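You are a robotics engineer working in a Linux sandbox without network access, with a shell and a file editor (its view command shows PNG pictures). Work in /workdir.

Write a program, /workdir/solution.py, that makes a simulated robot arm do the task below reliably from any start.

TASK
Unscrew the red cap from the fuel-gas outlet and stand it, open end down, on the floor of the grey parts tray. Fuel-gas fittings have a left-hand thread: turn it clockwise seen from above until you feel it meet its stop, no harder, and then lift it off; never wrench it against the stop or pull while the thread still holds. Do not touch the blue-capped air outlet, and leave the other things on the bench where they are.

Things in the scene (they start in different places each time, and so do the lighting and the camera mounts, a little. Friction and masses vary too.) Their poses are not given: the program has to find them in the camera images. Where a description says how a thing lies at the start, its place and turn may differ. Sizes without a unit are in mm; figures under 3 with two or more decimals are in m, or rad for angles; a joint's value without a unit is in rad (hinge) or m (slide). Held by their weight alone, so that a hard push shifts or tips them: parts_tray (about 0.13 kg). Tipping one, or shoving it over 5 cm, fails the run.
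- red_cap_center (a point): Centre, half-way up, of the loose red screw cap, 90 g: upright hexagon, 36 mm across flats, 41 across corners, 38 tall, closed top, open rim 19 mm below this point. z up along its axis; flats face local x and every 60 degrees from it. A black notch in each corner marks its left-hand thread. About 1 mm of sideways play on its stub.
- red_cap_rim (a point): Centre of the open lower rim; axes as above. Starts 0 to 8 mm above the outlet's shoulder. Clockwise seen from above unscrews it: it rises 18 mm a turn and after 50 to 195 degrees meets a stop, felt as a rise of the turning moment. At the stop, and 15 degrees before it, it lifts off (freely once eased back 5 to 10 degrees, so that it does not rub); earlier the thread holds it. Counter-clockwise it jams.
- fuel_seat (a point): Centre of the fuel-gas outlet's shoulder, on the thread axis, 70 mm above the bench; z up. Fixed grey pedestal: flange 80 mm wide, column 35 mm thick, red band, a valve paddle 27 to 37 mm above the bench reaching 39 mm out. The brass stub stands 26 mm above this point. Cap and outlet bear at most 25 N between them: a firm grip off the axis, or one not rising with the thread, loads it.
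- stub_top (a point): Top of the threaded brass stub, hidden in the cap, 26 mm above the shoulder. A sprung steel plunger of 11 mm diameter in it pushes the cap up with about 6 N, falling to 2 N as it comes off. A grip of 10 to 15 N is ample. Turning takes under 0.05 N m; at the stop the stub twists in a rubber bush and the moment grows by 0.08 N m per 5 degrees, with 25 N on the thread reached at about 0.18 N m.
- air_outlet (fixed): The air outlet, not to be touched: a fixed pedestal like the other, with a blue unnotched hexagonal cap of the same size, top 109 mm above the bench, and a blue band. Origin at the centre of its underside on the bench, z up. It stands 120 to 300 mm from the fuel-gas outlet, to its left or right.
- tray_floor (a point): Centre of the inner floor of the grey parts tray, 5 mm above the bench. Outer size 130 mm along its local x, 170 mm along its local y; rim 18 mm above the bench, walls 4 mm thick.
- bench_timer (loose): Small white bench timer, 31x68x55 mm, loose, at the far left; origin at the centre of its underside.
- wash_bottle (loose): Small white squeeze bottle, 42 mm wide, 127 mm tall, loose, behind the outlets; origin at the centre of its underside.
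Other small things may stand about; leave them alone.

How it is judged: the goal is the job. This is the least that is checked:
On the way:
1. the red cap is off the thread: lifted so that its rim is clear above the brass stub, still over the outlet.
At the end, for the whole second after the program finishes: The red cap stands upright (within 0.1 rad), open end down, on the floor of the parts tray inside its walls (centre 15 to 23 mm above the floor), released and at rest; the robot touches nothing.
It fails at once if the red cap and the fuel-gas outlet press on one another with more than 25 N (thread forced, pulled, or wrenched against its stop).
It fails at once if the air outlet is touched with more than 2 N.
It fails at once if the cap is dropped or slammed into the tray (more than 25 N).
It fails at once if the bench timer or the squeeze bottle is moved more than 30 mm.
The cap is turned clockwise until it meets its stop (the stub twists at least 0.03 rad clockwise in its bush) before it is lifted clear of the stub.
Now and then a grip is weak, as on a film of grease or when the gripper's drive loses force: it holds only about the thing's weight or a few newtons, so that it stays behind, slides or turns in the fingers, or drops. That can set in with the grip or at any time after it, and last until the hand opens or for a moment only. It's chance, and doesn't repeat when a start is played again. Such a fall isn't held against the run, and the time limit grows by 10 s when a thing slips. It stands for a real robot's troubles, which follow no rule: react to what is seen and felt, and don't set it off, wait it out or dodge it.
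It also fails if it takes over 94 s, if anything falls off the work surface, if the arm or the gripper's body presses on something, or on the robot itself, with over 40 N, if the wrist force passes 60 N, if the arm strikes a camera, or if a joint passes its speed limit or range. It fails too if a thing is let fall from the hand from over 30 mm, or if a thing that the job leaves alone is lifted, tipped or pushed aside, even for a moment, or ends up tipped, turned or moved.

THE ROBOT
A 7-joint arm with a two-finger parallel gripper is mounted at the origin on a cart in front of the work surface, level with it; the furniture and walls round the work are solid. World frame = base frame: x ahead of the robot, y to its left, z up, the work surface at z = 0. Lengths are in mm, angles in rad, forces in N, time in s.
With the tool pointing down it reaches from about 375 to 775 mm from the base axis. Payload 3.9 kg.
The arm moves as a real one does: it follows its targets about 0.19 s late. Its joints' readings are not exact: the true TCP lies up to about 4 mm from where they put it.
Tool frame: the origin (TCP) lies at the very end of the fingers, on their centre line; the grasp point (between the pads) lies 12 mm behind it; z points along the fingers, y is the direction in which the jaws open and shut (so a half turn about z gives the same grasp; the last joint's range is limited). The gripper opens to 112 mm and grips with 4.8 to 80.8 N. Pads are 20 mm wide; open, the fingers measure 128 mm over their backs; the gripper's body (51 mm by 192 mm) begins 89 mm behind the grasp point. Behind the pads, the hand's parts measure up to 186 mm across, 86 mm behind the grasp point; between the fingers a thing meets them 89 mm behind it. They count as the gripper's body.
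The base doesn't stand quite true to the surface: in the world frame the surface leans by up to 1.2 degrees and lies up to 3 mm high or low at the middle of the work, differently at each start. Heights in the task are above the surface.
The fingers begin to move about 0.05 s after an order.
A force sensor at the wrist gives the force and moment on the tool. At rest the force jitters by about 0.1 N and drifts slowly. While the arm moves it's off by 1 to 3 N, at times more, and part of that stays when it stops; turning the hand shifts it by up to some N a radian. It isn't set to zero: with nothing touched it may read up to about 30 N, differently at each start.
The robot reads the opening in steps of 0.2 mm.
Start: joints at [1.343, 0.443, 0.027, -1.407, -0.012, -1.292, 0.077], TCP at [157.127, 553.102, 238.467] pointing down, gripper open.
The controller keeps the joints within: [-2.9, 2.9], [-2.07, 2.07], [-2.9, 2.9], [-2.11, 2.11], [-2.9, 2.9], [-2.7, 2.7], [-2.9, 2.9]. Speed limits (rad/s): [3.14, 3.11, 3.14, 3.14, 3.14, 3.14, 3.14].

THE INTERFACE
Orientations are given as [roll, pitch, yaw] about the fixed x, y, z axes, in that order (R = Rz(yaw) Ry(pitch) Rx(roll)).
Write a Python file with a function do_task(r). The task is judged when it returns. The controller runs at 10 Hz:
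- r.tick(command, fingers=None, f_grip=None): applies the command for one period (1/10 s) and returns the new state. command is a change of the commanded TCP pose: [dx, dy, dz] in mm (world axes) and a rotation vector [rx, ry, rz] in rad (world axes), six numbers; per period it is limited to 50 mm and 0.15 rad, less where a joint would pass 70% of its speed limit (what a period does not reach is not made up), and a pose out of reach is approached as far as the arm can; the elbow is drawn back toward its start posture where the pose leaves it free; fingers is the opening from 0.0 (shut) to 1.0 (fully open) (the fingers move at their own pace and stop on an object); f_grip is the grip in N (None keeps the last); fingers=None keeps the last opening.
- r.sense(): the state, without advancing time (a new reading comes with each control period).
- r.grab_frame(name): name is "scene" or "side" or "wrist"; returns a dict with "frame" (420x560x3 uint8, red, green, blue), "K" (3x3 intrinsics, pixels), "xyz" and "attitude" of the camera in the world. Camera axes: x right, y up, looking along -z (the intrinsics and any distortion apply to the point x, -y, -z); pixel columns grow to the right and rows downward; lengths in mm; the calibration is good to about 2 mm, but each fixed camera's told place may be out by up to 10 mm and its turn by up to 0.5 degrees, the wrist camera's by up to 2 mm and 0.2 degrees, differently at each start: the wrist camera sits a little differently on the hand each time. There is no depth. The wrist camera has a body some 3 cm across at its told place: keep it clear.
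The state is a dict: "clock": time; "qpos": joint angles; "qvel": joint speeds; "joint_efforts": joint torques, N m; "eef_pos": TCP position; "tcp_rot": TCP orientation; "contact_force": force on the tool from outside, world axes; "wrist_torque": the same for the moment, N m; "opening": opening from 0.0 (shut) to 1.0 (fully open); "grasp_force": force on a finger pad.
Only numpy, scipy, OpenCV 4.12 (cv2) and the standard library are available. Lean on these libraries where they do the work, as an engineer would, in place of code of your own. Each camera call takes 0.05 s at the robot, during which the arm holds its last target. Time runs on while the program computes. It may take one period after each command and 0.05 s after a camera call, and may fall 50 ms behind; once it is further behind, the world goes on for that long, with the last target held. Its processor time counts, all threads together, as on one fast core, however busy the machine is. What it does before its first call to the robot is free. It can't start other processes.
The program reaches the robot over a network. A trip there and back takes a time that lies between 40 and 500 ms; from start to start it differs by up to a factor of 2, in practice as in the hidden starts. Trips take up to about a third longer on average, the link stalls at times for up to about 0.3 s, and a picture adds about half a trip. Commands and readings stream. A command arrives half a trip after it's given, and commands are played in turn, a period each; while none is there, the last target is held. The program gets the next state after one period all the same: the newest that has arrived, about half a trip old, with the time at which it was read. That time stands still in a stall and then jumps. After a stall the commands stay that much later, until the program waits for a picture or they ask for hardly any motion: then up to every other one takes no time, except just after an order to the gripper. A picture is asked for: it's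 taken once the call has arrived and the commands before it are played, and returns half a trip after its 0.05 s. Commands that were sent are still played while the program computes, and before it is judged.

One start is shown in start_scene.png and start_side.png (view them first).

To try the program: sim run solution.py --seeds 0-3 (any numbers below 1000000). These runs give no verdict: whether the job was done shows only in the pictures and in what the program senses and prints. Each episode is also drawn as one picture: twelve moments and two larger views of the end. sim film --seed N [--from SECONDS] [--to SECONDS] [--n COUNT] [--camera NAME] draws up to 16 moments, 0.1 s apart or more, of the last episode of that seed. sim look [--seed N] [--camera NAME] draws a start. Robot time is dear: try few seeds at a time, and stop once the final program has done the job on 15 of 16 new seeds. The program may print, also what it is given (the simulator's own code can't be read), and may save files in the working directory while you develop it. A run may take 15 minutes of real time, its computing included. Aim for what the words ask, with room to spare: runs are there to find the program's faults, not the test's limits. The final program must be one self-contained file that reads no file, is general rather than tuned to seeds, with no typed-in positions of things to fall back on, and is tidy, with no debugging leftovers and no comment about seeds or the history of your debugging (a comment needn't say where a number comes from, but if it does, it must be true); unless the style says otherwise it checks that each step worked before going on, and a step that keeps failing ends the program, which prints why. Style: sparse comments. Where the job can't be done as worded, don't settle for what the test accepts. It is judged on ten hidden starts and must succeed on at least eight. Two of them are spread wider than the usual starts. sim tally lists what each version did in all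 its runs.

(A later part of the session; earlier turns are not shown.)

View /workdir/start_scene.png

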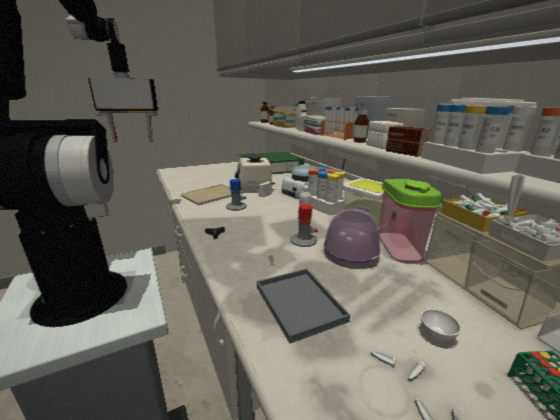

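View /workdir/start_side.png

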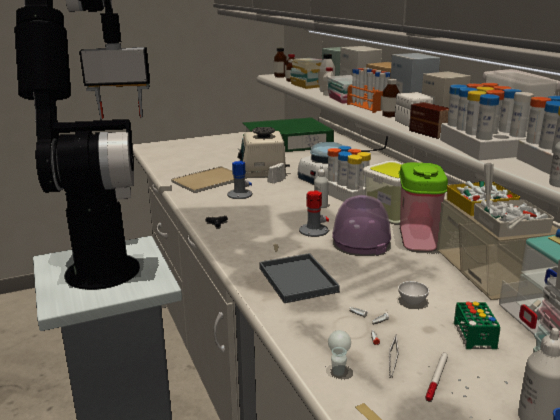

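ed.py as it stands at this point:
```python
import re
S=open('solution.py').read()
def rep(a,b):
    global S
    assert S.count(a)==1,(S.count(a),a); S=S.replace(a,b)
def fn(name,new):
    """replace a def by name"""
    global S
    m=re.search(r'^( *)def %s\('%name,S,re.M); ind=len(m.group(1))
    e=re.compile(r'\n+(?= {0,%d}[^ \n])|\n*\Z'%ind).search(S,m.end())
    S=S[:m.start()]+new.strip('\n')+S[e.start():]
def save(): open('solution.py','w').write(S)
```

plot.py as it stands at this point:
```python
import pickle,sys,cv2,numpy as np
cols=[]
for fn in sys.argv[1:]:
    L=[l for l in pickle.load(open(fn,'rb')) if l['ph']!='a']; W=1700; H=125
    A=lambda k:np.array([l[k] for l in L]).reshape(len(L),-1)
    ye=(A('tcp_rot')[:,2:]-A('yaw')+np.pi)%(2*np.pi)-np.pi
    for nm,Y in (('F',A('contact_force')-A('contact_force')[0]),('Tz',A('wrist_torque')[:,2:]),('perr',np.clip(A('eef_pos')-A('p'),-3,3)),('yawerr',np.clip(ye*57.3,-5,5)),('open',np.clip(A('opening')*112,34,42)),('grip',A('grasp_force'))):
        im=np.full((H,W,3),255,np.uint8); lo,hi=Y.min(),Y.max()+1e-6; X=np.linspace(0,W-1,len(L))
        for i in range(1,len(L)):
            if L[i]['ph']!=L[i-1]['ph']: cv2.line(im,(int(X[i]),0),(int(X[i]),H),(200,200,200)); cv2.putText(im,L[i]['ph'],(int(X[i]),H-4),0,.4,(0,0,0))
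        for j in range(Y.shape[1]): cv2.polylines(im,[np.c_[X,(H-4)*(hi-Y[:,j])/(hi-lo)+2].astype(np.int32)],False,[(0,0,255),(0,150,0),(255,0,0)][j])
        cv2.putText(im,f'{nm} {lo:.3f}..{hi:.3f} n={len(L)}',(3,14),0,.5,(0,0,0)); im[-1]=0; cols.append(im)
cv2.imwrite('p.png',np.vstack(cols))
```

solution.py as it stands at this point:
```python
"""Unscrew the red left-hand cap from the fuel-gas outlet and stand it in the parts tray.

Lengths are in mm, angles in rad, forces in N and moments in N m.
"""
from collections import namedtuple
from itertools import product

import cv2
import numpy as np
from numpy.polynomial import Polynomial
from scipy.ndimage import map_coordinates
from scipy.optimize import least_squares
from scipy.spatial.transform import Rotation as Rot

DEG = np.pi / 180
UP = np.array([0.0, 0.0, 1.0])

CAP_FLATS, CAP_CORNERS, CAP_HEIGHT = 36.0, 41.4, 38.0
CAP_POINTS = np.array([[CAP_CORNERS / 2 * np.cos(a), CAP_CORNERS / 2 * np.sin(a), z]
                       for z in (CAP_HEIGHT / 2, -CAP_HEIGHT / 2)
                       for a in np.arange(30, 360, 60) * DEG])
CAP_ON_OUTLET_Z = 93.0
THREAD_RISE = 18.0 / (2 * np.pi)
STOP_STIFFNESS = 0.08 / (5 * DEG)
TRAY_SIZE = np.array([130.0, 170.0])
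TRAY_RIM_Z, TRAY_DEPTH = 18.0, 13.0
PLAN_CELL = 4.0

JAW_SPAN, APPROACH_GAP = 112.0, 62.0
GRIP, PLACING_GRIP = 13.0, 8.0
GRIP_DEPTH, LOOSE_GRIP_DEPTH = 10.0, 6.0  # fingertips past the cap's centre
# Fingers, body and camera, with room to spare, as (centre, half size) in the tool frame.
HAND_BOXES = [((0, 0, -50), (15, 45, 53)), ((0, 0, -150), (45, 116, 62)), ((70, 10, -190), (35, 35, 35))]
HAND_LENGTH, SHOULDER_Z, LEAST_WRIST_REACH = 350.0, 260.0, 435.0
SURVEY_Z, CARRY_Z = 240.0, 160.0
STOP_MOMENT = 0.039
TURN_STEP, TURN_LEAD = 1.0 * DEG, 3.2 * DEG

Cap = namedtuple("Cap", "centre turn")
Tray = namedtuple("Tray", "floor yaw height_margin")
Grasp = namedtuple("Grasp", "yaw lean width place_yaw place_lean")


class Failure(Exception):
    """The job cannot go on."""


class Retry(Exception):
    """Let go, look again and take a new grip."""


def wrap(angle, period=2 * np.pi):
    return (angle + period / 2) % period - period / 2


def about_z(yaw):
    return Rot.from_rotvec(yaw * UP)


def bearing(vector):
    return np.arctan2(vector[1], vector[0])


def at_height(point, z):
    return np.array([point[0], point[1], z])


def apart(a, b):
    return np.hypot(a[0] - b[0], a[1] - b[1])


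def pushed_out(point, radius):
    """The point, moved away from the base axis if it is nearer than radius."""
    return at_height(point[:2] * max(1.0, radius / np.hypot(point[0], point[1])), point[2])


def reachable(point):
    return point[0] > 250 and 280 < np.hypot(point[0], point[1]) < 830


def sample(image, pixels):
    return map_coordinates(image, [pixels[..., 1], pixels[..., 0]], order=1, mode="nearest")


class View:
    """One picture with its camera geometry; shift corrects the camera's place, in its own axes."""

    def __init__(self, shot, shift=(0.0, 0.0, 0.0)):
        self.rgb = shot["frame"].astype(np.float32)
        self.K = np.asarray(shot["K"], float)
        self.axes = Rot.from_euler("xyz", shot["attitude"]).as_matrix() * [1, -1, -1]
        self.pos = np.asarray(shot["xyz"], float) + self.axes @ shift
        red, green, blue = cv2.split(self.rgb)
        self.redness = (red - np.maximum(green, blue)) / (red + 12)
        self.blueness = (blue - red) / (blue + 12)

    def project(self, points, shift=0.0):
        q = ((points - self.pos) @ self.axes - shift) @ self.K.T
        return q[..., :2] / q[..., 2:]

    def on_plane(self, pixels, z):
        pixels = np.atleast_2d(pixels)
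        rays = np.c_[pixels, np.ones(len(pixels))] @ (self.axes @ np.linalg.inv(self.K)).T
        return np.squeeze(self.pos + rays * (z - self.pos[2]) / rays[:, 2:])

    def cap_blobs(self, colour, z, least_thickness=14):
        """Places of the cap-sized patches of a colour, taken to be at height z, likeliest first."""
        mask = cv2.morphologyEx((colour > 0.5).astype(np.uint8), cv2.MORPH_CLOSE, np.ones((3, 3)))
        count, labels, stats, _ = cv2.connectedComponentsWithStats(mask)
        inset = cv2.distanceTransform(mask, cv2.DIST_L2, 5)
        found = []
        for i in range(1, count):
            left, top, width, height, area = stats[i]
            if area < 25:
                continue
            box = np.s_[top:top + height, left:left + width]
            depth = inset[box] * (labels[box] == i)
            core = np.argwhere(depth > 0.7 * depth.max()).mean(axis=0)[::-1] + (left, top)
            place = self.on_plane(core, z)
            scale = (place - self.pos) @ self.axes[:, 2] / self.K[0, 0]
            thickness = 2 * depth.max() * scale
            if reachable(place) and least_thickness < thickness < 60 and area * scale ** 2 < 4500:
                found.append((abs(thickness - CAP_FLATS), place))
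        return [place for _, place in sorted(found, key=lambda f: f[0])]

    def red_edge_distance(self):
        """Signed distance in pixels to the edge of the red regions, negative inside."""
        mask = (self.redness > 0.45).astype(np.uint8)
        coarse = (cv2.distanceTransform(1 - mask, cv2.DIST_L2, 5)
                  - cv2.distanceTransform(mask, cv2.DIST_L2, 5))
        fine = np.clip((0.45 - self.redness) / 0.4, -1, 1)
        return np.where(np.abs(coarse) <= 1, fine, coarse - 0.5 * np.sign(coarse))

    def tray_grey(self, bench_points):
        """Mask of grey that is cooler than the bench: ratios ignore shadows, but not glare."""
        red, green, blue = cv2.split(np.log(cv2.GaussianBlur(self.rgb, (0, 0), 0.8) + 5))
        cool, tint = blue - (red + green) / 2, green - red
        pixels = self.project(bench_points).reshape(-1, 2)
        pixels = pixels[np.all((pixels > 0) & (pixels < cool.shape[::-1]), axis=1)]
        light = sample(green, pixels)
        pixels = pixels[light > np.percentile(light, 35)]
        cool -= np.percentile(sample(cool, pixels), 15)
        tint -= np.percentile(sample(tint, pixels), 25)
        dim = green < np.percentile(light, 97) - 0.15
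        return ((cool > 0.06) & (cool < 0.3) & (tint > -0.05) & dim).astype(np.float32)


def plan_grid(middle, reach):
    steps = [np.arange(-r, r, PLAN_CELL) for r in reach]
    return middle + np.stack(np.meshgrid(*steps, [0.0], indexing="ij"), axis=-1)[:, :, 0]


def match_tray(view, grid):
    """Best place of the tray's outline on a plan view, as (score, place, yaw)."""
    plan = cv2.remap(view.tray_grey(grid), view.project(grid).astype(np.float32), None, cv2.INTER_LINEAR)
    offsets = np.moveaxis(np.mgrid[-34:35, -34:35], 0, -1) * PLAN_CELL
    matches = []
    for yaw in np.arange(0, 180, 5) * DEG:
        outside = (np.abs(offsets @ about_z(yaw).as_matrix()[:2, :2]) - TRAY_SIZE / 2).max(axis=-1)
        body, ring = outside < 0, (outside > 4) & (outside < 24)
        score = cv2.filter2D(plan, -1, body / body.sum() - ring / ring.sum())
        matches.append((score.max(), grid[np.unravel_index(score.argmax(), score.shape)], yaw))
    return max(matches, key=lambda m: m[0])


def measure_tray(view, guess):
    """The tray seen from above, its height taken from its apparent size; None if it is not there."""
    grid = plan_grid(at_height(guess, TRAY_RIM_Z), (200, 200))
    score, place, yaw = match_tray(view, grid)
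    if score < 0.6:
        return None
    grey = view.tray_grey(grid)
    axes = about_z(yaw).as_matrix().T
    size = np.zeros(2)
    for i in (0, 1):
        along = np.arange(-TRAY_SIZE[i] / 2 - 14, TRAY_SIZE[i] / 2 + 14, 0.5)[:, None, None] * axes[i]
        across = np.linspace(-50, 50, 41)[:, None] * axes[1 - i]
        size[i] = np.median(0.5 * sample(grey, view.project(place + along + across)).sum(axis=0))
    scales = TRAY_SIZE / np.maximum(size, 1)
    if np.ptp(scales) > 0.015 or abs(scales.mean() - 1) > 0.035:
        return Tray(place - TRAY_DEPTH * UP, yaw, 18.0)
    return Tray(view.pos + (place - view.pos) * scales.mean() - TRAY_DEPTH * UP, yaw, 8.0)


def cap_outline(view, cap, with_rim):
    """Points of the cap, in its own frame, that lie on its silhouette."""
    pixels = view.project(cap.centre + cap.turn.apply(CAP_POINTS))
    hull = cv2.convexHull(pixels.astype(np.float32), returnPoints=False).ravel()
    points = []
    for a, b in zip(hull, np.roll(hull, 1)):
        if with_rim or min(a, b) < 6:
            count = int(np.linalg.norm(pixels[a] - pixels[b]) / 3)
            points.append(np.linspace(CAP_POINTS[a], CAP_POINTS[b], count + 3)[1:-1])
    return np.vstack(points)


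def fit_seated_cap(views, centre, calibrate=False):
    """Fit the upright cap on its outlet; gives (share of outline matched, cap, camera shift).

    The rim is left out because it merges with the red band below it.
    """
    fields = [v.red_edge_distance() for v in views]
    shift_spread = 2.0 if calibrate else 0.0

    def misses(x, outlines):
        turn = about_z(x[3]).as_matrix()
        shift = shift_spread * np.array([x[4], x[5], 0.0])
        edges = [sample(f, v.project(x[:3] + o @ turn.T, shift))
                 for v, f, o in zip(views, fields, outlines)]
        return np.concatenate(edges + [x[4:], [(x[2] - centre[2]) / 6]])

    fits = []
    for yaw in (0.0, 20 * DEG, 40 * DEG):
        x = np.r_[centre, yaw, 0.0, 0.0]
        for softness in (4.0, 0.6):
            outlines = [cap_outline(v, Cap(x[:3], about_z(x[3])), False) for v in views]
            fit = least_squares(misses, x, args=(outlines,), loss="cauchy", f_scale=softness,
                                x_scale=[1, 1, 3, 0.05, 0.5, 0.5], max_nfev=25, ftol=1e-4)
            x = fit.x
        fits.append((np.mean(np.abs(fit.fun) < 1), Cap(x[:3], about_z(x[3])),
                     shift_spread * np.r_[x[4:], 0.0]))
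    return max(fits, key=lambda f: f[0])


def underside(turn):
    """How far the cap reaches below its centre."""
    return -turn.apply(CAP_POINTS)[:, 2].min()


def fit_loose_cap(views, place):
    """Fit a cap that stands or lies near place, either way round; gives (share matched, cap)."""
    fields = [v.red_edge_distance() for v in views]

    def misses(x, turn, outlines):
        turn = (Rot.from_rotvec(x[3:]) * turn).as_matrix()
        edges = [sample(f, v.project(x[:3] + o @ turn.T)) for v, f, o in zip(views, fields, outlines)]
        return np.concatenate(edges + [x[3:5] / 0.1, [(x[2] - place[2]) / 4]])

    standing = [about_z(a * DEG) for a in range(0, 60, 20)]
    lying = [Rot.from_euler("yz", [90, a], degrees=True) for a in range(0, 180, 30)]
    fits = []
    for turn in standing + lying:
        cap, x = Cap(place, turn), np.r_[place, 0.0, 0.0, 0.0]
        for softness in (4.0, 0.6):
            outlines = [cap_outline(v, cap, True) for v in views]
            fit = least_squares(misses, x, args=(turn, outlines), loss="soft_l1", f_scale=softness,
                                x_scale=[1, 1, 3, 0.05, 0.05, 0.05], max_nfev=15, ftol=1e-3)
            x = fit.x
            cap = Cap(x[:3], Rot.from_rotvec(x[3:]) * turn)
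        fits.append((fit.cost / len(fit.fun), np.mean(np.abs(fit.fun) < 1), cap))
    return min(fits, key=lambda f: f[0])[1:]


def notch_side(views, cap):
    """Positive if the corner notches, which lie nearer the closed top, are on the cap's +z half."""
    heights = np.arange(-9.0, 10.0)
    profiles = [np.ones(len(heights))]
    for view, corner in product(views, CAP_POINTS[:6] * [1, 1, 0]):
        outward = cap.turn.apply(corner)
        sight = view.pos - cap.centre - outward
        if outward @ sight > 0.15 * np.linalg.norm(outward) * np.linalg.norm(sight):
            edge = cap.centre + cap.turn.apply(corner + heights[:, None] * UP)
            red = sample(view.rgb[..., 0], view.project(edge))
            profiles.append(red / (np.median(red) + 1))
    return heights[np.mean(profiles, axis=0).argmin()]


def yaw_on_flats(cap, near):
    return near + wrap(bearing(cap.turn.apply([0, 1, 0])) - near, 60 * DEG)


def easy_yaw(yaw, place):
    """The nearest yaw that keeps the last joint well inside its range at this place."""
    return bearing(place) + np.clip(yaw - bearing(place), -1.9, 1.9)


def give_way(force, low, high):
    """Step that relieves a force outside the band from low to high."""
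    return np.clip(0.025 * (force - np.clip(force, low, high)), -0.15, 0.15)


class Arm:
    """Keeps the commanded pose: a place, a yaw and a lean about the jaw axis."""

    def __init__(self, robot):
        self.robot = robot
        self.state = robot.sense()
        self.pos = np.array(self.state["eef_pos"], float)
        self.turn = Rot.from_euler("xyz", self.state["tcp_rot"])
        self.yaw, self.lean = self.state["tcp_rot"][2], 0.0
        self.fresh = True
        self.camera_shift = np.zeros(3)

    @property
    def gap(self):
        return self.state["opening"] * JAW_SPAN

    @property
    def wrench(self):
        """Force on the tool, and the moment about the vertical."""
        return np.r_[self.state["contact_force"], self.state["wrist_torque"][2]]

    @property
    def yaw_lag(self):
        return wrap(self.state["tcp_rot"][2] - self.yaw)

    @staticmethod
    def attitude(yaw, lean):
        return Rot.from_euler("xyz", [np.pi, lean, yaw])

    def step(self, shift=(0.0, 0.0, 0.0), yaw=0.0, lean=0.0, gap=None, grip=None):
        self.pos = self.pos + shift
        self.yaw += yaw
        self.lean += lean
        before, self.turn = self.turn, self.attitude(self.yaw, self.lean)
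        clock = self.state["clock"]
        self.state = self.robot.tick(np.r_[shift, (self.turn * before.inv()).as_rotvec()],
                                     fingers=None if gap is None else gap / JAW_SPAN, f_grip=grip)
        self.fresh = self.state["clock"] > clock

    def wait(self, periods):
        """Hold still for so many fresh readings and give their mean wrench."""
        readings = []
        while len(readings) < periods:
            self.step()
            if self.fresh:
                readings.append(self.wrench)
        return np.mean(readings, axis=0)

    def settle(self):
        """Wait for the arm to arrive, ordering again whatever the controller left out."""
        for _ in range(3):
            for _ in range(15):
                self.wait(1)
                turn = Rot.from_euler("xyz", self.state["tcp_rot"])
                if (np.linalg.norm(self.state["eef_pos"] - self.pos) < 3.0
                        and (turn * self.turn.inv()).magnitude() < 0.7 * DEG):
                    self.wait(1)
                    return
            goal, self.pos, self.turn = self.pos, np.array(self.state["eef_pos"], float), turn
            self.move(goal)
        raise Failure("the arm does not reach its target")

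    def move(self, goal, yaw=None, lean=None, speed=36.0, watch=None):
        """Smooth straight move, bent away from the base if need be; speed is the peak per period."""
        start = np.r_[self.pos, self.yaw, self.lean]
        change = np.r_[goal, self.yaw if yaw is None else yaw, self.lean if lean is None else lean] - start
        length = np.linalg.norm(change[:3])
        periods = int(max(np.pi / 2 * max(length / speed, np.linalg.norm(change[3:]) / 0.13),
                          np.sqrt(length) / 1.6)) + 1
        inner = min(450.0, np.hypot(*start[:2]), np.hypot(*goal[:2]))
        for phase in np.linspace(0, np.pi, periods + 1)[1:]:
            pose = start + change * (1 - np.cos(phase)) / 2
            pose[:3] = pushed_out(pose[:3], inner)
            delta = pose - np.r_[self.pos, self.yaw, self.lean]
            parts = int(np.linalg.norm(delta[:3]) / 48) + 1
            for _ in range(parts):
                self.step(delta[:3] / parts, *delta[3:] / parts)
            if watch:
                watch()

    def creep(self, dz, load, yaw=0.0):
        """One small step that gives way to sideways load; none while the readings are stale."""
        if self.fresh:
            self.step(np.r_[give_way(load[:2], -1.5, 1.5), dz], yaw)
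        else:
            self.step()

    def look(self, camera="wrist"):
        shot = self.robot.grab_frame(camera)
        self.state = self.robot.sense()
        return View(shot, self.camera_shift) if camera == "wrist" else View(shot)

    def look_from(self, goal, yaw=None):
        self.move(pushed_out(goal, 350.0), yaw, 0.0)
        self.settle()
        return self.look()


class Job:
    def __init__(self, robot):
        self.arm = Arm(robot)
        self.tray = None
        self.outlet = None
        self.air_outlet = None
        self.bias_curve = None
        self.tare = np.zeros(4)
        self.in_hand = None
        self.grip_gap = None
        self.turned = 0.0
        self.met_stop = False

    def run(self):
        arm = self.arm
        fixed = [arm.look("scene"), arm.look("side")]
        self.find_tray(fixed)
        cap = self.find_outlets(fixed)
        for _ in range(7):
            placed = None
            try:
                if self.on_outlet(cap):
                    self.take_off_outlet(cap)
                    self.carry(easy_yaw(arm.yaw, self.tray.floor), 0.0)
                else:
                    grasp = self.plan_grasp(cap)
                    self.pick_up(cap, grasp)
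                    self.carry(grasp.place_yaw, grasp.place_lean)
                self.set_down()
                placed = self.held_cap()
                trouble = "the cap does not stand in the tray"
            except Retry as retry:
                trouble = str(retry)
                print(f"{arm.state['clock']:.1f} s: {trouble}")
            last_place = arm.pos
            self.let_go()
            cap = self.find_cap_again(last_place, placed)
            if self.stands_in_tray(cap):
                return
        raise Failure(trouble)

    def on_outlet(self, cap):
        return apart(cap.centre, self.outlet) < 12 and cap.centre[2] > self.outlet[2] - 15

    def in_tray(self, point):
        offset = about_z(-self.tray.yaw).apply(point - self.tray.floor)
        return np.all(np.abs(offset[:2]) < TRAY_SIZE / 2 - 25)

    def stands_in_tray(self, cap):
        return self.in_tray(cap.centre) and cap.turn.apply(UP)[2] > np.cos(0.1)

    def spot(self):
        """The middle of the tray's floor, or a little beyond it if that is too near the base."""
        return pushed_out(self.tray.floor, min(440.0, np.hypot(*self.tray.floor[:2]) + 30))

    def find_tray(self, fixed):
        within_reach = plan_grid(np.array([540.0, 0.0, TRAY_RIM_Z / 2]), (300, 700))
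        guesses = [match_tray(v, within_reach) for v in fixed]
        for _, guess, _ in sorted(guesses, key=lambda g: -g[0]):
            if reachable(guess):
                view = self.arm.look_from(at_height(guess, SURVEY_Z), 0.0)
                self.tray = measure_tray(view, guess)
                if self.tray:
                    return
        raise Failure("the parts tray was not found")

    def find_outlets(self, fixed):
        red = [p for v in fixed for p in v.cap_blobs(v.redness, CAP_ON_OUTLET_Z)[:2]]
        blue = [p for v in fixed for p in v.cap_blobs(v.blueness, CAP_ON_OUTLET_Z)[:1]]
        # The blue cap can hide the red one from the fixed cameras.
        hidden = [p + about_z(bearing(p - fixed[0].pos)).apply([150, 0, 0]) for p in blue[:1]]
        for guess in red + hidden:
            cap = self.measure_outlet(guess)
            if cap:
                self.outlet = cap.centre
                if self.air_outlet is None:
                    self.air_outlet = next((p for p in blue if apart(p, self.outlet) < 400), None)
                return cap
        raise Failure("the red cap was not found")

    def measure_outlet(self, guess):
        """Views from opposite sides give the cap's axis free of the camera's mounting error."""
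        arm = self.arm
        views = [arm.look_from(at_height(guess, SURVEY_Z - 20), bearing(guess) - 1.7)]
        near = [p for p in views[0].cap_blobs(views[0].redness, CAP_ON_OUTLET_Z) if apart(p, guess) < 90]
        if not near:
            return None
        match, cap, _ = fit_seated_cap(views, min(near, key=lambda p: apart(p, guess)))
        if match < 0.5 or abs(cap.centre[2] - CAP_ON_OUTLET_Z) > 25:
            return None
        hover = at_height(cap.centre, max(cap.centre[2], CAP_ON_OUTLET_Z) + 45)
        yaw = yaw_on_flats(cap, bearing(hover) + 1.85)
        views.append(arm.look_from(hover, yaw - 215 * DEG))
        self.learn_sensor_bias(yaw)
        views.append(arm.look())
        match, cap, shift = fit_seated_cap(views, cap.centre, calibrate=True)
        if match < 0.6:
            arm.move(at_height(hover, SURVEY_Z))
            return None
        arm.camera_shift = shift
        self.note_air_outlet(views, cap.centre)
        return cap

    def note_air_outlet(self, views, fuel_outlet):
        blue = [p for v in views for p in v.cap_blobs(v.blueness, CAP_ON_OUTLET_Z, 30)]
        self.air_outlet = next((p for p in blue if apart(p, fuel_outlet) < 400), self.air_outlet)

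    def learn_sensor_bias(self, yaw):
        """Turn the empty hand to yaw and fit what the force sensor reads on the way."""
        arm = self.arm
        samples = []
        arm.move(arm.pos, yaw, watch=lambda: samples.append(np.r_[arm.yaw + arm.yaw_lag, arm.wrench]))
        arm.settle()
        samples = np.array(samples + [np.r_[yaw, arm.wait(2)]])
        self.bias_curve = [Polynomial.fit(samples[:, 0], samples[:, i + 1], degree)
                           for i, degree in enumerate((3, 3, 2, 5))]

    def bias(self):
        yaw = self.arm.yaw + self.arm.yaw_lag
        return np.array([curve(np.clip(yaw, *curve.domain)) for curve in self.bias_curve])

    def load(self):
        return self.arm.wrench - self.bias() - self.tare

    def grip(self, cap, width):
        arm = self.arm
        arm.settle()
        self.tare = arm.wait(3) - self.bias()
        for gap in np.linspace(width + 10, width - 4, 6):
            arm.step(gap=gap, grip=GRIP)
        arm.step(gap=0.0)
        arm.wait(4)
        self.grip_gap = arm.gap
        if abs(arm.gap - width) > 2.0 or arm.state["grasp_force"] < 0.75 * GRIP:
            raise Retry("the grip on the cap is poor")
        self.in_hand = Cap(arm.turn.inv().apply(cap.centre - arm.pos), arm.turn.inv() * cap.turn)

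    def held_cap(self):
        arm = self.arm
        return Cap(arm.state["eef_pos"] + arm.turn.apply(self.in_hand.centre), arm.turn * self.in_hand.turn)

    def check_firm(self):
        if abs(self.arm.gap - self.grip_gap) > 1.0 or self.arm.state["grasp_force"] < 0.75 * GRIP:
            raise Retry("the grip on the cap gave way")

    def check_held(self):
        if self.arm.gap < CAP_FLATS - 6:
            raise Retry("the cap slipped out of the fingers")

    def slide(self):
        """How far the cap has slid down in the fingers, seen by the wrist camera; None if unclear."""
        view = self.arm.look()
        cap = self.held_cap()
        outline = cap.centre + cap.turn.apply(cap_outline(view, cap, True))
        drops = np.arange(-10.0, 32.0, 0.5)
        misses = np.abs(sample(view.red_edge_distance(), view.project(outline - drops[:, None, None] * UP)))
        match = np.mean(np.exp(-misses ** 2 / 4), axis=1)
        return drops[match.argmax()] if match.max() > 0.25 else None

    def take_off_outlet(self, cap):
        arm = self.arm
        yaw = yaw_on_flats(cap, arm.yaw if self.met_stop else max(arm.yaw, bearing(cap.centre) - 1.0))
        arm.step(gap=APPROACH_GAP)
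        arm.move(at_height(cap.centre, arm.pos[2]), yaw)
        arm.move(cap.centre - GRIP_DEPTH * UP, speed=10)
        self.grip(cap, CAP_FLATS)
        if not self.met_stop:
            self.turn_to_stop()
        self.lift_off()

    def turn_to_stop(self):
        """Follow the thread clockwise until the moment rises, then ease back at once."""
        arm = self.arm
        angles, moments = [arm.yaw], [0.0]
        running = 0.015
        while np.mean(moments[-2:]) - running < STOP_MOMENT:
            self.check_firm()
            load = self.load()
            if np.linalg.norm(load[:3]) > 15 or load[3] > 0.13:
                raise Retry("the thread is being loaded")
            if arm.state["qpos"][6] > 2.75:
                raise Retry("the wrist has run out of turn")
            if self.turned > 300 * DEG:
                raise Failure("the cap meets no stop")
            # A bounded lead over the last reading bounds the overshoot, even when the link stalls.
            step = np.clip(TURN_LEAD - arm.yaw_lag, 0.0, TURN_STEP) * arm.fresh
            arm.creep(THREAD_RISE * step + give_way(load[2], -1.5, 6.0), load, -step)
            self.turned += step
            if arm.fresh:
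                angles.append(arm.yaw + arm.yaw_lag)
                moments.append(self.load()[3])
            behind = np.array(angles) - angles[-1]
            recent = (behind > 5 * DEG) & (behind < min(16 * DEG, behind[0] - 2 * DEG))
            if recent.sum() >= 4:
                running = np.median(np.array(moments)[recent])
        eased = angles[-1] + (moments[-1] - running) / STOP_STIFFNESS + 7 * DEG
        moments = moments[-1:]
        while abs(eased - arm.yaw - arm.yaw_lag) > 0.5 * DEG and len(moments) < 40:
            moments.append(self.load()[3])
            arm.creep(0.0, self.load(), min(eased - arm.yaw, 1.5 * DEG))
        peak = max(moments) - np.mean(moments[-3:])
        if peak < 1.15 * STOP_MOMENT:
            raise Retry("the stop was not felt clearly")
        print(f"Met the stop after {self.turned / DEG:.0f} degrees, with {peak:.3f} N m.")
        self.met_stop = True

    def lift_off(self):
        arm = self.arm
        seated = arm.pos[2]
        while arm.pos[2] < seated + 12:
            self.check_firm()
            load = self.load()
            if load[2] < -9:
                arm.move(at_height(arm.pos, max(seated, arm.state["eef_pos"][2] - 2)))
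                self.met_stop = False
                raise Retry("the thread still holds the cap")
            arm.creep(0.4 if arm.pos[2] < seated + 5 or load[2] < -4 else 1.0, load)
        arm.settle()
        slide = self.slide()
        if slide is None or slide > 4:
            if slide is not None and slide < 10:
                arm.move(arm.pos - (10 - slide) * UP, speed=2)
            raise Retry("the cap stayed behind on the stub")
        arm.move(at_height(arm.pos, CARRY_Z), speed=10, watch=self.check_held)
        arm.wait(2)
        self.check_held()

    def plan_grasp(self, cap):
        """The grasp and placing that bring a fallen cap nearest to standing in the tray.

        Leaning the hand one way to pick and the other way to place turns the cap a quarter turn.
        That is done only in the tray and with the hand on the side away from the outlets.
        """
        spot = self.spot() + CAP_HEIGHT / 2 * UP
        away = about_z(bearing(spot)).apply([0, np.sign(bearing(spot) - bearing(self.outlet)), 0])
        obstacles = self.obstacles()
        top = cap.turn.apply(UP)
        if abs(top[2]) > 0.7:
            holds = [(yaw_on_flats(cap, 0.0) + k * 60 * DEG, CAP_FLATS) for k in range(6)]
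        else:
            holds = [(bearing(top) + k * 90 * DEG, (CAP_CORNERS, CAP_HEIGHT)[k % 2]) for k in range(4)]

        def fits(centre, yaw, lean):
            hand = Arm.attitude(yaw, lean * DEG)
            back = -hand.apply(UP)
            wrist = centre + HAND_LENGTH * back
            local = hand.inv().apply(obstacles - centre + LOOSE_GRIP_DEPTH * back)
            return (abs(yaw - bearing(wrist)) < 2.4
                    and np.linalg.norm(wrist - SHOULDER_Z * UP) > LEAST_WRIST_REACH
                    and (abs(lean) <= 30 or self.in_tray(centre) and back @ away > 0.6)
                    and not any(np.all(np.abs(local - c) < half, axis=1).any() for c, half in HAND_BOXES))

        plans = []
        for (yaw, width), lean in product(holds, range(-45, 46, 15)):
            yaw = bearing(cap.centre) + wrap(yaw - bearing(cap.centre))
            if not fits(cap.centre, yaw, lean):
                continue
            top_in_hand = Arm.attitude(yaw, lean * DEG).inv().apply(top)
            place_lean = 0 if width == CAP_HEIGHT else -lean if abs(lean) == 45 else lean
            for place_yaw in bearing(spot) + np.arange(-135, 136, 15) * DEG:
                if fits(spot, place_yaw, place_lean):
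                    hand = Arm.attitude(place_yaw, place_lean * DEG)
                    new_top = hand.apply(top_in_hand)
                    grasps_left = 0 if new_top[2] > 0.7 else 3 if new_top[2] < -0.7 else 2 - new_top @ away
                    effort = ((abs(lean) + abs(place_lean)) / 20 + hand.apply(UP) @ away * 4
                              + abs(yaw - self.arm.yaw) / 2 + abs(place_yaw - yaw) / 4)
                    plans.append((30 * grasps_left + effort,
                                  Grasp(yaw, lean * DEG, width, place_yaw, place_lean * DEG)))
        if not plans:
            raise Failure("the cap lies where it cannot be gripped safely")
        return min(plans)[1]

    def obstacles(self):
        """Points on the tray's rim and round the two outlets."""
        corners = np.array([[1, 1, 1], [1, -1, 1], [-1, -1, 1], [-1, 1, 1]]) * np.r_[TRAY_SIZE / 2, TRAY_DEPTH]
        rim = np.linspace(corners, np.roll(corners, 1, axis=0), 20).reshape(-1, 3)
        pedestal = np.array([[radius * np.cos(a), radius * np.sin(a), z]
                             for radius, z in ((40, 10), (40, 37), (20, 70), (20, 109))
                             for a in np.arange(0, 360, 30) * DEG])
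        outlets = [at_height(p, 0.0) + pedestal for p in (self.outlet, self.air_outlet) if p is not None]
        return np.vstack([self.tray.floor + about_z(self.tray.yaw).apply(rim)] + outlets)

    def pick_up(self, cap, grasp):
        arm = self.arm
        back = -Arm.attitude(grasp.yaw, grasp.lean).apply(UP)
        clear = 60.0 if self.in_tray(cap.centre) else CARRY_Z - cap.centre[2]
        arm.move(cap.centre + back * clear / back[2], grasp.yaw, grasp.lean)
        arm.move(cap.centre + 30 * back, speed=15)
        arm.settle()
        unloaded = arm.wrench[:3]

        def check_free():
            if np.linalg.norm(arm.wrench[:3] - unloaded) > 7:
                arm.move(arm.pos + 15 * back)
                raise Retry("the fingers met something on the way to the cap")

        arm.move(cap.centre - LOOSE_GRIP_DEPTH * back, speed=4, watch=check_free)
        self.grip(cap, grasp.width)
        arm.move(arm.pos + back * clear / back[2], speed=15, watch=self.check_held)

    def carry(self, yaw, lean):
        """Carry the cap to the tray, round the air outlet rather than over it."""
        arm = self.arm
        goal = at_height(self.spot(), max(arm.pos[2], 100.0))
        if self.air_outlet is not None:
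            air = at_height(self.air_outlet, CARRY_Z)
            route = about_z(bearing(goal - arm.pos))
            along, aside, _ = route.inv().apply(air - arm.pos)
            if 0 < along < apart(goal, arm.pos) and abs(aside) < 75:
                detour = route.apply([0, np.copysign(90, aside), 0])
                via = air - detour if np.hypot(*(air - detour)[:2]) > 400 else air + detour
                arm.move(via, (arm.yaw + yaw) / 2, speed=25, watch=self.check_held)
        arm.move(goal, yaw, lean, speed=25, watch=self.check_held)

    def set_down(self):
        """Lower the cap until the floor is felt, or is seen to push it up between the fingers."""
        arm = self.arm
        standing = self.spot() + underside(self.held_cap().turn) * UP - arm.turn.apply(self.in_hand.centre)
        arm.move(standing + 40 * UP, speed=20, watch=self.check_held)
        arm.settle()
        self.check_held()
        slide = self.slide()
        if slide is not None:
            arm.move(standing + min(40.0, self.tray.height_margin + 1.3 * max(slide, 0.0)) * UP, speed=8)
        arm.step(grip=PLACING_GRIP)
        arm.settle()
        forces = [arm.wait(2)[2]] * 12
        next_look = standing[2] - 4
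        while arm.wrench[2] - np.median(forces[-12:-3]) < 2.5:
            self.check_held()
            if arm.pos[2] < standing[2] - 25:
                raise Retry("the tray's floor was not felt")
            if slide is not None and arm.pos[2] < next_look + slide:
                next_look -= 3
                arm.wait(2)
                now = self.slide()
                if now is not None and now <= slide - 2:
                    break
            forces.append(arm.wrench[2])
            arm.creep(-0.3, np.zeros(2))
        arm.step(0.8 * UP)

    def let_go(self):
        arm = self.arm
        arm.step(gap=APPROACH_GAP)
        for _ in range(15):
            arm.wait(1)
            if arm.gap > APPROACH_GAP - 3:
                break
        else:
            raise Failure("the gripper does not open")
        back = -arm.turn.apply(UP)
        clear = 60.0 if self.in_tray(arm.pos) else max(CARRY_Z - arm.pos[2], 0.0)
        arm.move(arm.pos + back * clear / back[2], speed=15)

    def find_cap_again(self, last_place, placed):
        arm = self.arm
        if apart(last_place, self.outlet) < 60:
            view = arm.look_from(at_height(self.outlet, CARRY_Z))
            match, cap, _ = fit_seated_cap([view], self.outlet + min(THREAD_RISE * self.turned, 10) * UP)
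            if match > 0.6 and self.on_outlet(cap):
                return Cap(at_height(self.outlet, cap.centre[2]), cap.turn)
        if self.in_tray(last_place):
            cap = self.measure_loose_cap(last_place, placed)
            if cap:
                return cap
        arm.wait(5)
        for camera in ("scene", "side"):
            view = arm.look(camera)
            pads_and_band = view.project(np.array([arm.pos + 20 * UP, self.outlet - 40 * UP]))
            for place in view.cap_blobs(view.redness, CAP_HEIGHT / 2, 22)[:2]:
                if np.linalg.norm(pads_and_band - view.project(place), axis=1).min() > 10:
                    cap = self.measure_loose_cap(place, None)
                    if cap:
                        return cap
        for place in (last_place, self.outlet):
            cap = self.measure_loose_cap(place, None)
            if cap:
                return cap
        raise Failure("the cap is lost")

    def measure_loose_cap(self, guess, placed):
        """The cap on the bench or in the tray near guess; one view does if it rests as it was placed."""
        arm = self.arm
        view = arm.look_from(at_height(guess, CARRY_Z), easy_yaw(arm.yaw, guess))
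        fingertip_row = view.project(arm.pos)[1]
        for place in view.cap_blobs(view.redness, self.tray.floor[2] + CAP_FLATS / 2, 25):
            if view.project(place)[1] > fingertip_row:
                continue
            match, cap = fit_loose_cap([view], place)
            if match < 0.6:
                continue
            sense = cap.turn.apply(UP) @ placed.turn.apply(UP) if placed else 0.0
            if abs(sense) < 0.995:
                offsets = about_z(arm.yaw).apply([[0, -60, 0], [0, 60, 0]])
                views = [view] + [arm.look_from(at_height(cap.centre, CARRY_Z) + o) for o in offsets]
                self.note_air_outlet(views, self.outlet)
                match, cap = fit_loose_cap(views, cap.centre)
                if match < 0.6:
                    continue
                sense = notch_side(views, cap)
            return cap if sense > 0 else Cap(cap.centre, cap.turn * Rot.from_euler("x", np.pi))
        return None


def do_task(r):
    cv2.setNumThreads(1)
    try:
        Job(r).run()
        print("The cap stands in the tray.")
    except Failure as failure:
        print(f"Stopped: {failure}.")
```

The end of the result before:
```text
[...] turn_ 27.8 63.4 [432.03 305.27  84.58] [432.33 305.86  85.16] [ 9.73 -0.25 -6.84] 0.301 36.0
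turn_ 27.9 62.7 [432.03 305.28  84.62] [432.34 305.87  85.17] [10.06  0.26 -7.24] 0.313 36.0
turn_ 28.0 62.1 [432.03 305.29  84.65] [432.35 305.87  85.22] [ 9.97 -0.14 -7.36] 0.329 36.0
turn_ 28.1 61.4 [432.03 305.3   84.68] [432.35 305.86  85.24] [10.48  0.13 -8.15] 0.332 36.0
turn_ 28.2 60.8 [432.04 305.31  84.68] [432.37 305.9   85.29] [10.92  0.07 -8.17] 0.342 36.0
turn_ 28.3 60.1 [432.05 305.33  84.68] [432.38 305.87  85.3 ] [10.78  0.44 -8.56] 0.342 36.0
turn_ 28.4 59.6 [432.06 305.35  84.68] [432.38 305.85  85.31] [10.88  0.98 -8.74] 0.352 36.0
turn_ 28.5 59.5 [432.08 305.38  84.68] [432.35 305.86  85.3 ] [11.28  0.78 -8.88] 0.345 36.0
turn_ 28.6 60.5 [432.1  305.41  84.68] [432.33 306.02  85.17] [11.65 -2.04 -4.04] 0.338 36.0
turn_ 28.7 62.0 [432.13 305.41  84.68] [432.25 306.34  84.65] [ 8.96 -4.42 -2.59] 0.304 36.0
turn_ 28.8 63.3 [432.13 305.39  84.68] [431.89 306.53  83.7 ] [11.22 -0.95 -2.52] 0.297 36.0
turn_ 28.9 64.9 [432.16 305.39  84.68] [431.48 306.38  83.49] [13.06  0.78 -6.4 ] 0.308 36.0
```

```bash
cd /workdir; cat > e6.py <<'E'
from ed import *
rep('GRIP, PLACING_GRIP = 13.0, 8.0','GRIP, LIGHT_GRIP = 13.0, 7.0  # the light grip slips before it can force the thread or the tray')
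rep('grip=PLACING_GRIP','grip=LIGHT_GRIP')
rep('STOP_MOMENT = 0.039\n','STOP_MOMENT = 0.047\nFLANK_GAP = 0.7  # the cap is held this far below the thread\'s flank, so that it does not rub\n')
rep('''        self.fresh = True
''','''        self.fresh = True
        self.grip = GRIP
''')
rep('''        self.lean += lean
''','''        self.lean += lean
        self.grip = grip or self.grip
''')
rep('''self.arm.state["grasp_force"] < 0.75 * GRIP''','''self.arm.state["grasp_force"] < 0.75 * self.arm.grip''')
rep('''        running = 0.015
        while np.mean(moments[-2:]) - running < STOP_MOMENT:
''','''        running = 0.01
        # So early in the turn, a rise is more likely friction than the stop.
        while np.mean(moments[-2:]) - running < STOP_MOMENT * (1 if self.turned > 25 * DEG else 2):
''')
rep('''            arm.creep(THREAD_RISE * step + give_way(load[2], -1.5, 6.0), load, -step)
''','''            rise = THREAD_RISE * step if THREAD_RISE * (angles[0] - arm.yaw) > FLANK_GAP else 0.0
            arm.creep(rise + give_way(load[2], -1.5, 7.0), load, -step)
''')
rep('''        peak = max(moments) - np.mean(moments[-3:])
        if peak < 1.15 * STOP_MOMENT:
''','''        peak = np.convolve(moments, np.ones(3) / 3, "valid").max() - running
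        if peak < STOP_MOMENT:
''')
fn('lift_off','''
    def lift_off(self):
        arm = self.arm
        seated, pull = arm.pos[2], 0.0
        arm.step(grip=LIGHT_GRIP)
        while arm.pos[2] < seated + 12:
            self.check_firm()
            load = self.load()
            pull = max(pull, -load[2])
            if pull > 7:
                arm.step(min(0.0, arm.state["eef_pos"][2] - arm.pos[2]) * UP)
                self.met_stop = False
                raise Retry("the thread still holds the cap")
            arm.creep(0.4 if arm.state["eef_pos"][2] < seated + 4 or load[2] < -4 else 1.0, load)
        arm.settle()
        slide = self.slide()
        if slide is None or slide > 4:
            if slide is not None and slide < 10:
                arm.move(arm.pos - (10 - slide) * UP, speed=2)
            self.met_stop = pull < 4
            raise Retry("the cap stayed behind on the stub")
        arm.step(grip=GRIP)
        arm.move(at_height(arm.pos, CARRY_Z), speed=10, watch=self.check_held)
        arm.wait(2)
        self.check_held()
''')
save()
E
python3 e6.py; cat solution.py devtail.py > dev.py; rm o.txt; for s in 110 112 107; do sim run dev.py --seeds $s | tee -a o.txt; done;  python3 plot.py $(grep ' id ' o.txt | head -2| awk '{print "d/l_"$2".pk"}')
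```

View /workdir/p.png

```text
seed 110: ran (65.45 s, 0.53 s of it while the program computed)
  peaks (forces smoothed over 0.04 s; joint_speed as a share of its limit): {'wrist_N': 5.79, 'joint_speed': 0.49}
  printed:
    4.7 measure_tray ([ 447.39 -211.8     1.29], 0.00, 8.00) 
    7.7 fit_seated_cap (1.00, ([569.33  55.95  87.4 ], z[0. 0. 1.] y101), [0. 0. 0.]) 
    14.3 fit_seated_cap (0.90, ([569.38  51.7   92.23], z[0. 0. 1.] y101), [-0.63 -2.05  0.  ]) 
    Met the stop after 222 degrees, with 0.088 N m.
    51.1 turn_to_stop  F [-6.99 -4.22 -3.97] [2.39 4.17 4.3 ] turned 222 peak 0.075
    53.4 slide 0.00 
    54.8 lift_off  F [-1.72 -0.45 -3.45] [1.78 1.14 0.01]
    58.1 slide 0.00 
    61.8 set_down  F [-0.97 -0.18 -0.9 ] [0.72 1.8  5.69] floor err 2.8
    63.9 fit_loose_cap (0.96, ([ 447.26 -210.88   21.41], z[-0.02 -0.01  1.  ] y133)) 
    The cap stands in the tray.
    id 11804
seed 110 drawn, picture: /workdir/pics/film_41_110.png
1 run
seed 112: ran (46.37 s, 0.53 s of it while the program computed)
  peaks (forces smoothed over 0.04 s; joint_speed as a share of its limit): {'wrist_N': 9.16, 'joint_speed': 0.51}
  printed:
    4.8 measure_tray ([ 395.36 -219.85    1.49], 0.26, 8.00) 
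    7.8 fit_seated_cap (0.98, ([429.51 307.01  86.68], z[0. 0. 1.] y126), [0. 0. 0.]) 
    14.3 fit_seated_cap (0.91, ([432.07 305.27  91.25], z[0. 0. 1.] y67), [-1.72 -0.72  0.  ]) 
    Met the stop after 68 degrees, with 0.070 N m.
    29.4 turn_to_stop  F [-0.58 -1.4  -3.78] [5.77 3.54 3.55] turned 68 peak 0.075
    32.0 slide 0.50 
    33.6 lift_off  F [-0.25 -2.04 -2.53] [1.08 0.   0.21]
    38.3 slide -0.50 
    42.4 set_down  F [-1.89 -0.89 -0.35] [0.57 0.88 8.23] floor err 2.0
    44.7 fit_loose_cap (0.96, ([ 395.04 -219.76   23.58], z[-0.01  0.02  1.  ] y132)) 
    The cap stands in the tray.
    id 15182
seed 112 drawn, picture: /workdir/pics/film_42_112.png
1 run
seed 107: ran (64.84 s, 0.48 s of it while the program computed)
  peaks (forces smoothed over 0.04 s; joint_speed as a share of its limit): {'wrist_N': 10.7, 'joint_speed': 0.63}
  printed:
    5.3 measure_tray ([ 356.18 -260.05    6.03], 3.05, 8.00) 
    8.1 fit_seated_cap (0.96, ([516.45 180.65  80.86], z[0. 0. 1.] y114), [0. 0. 0.]) 
    14.7 fit_seated_cap (0.93, ([517.58 177.11  84.51], z[0. 0. 1.] y114), [-0.88 -1.91  0.  ]) 
    Met the stop after 219 degrees, with 0.086 N m.
    46.6 turn_to_stop  F [-2.53 -3.85 -4.88] [4.86 5.66 3.54] turned 219 peak 0.083
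    48.9 slide -0.50 
    50.3 lift_off  F [-0.37 -0.42 -2.68] [1.6  0.74 0.15]
    55.0 slide -1.00 
    60.9 set_down  F [-1.13 -0.29 -0.6 ] [0.35 2.12 8.65] floor err -3.0
    63.2 fit_loose_cap (0.97, ([ 356.34 -259.99   24.13], z[ 0.   -0.01  1.  ] y148)) 
    The cap stands in the tray.
    id 13841
seed 107 drawn, picture: /workdir/pics/film_43_107.png
1 run
```

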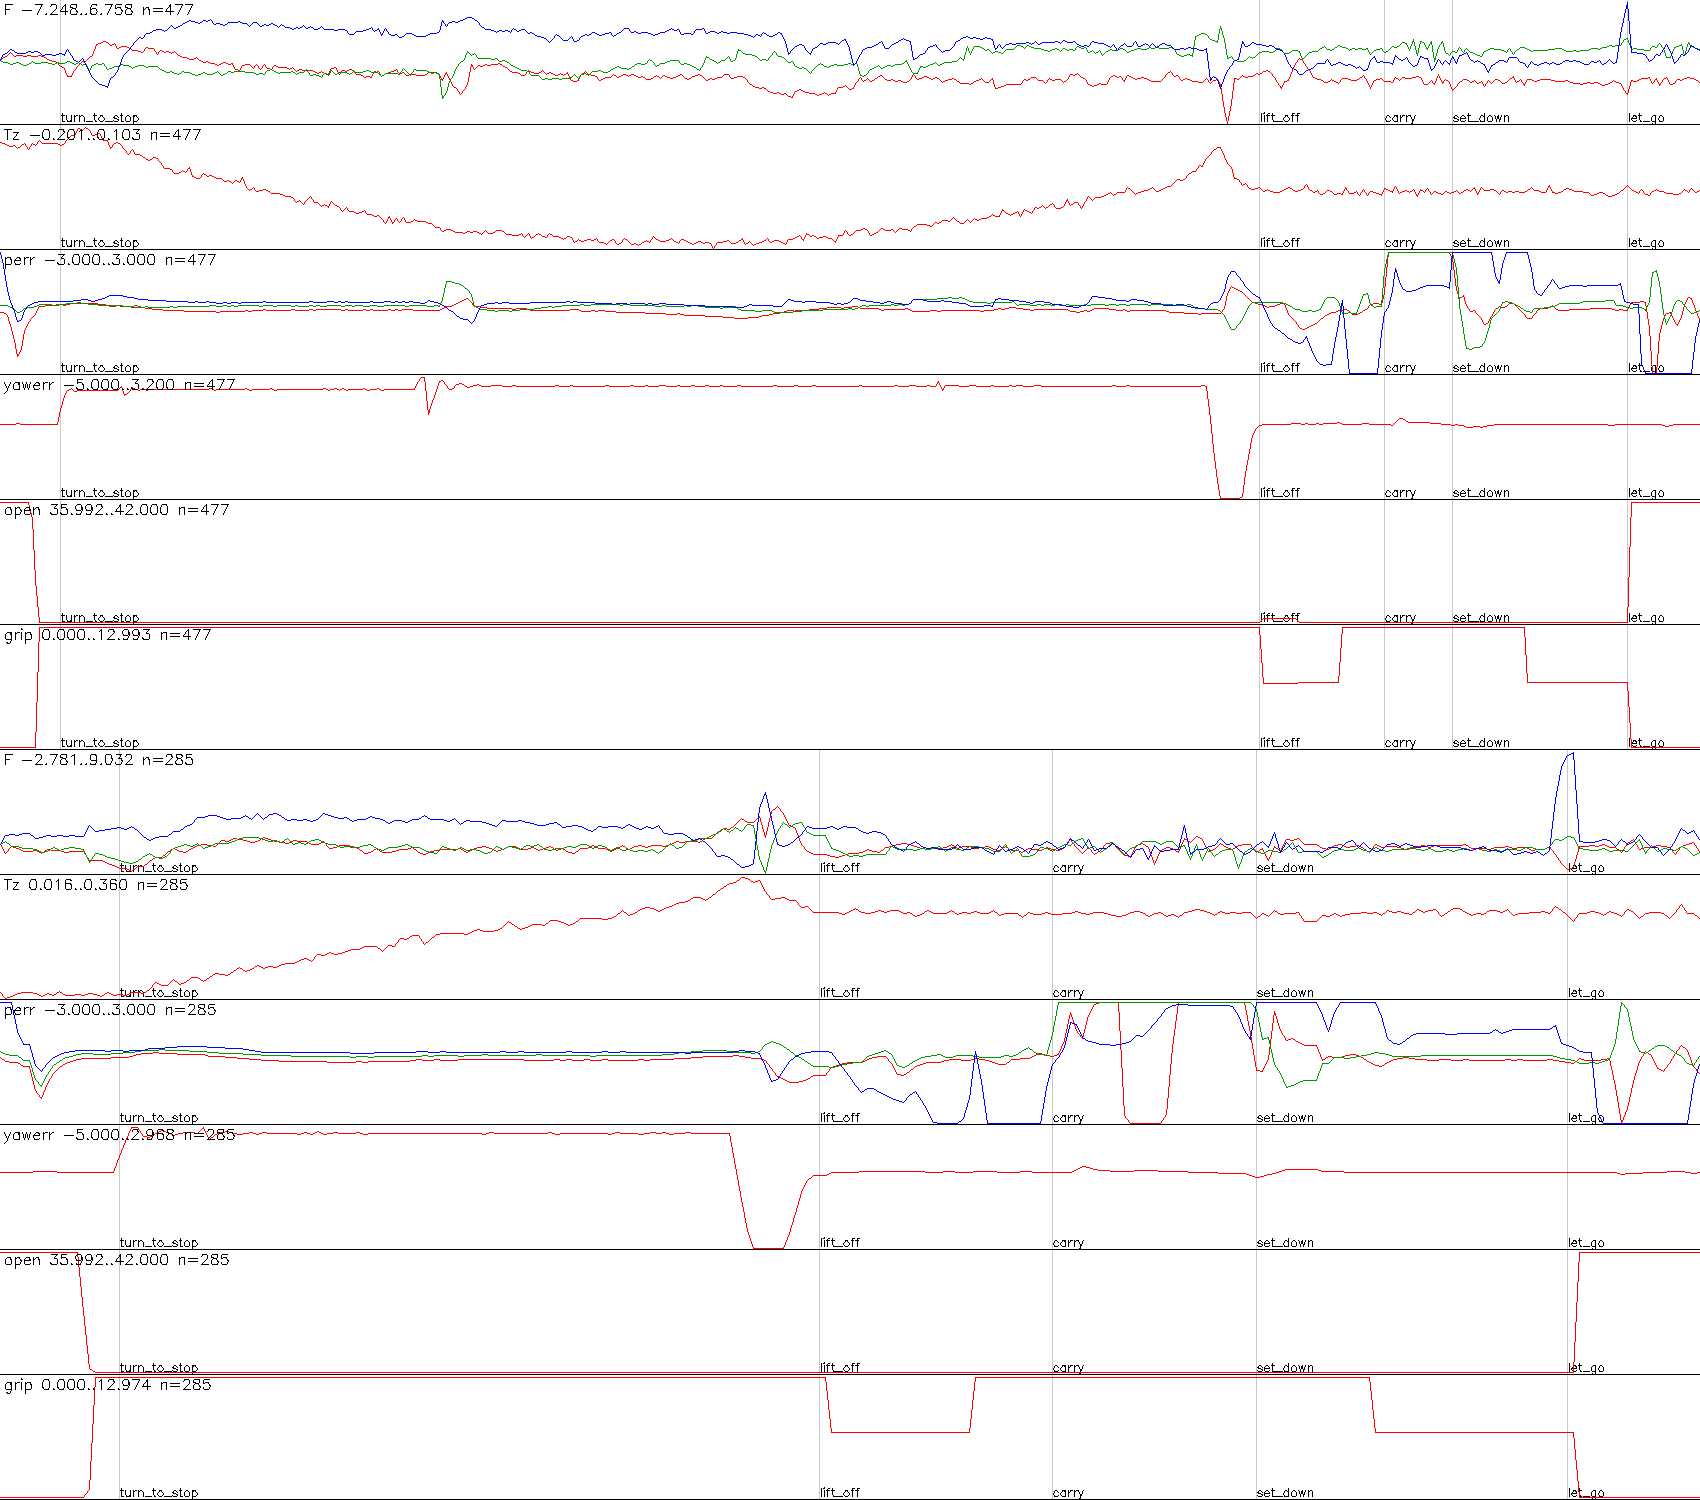

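```bash
cd /workdir; sed -i 's/215 \* DEG/230 * DEG/; s/bearing(hover) + 1.85/bearing(hover) + 2.0/' solution.py; grep -n '230 \* DEG\|hover) + 2.0' solution.py; sim run solution.py --seeds 200-207 | grep -v 'drawn\|printed'
```

```text
474:        yaw = yaw_on_flats(cap, bearing(hover) + 2.0)
475:        views.append(arm.look_from(hover, yaw - 230 * DEG))
seed 200: ran (59.03 s, 0.44 s of it while the program computed)
  peaks (forces smoothed over 0.04 s; joint_speed as a share of its limit): {'wrist_N': 6.94, 'joint_speed': 0.46}
    Met the stop after 149 degrees, with 0.076 N m.
    The cap stands in the tray.
seed 201: ran (50.93 s, 0.47 s of it while the program computed)
  peaks (forces smoothed over 0.04 s; joint_speed as a share of its limit): {'wrist_N': 6.69, 'joint_speed': 0.54}
    Met the stop after 61 degrees, with 0.069 N m.
    29.9 s: the cap stayed behind on the stub
    The cap stands in the tray.
seed 202: ran (53.25 s, 0.47 s of it while the program computed)
  peaks (forces smoothed over 0.04 s; joint_speed as a share of its limit): {'wrist_N': 6.54, 'joint_speed': 0.48}
    Met the stop after 104 degrees, with 0.072 N m.
    The cap stands in the tray.
seed 203: stopped at 4.82 s: the arm or the gripper's body pressed on something with over 40 N (arm wrist1 on wall_cab3_c0) (4.82 s, 0.3 s of it while the program computed)
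  peaks (forces smoothed over 0.04 s; joint_speed as a share of its limit): {'wrist_N': 2.7, 'joint_speed': 0.23}
seed 204: ran (45.03 s, 0.52 s of it while the program computed)
  peaks (forces smoothed over 0.04 s; joint_speed as a share of its limit): {'wrist_N': 8.97, 'joint_speed': 0.47}
    Met the stop after 68 degrees, with 0.069 N m.
    The cap stands in the tray.
seed 205: ran (50.7 s, 0.48 s of it while the program computed)
  peaks (forces smoothed over 0.04 s; joint_speed as a share of its limit): {'wrist_N': 8.74, 'joint_speed': 0.57}
    Met the stop after 93 degrees, with 0.060 N m.
    The cap stands in the tray.
seed 206: ran (55.28 s, 0.47 s of it while the program computed)
  peaks (forces smoothed over 0.04 s; joint_speed as a share of its limit): {'wrist_N': 8.05, 'joint_speed': 0.5}
    Met the stop after 153 degrees, with 0.080 N m.
    The cap stands in the tray.
seed 207: ran (48.46 s, 0.5 s of it while the program computed)
  peaks (forces smoothed over 0.04 s; joint_speed as a share of its limit): {'wrist_N': 7.81, 'joint_speed': 0.5}
    Met the stop after 114 degrees, with 0.071 N m.
    The cap stands in the tray.
8 run
```

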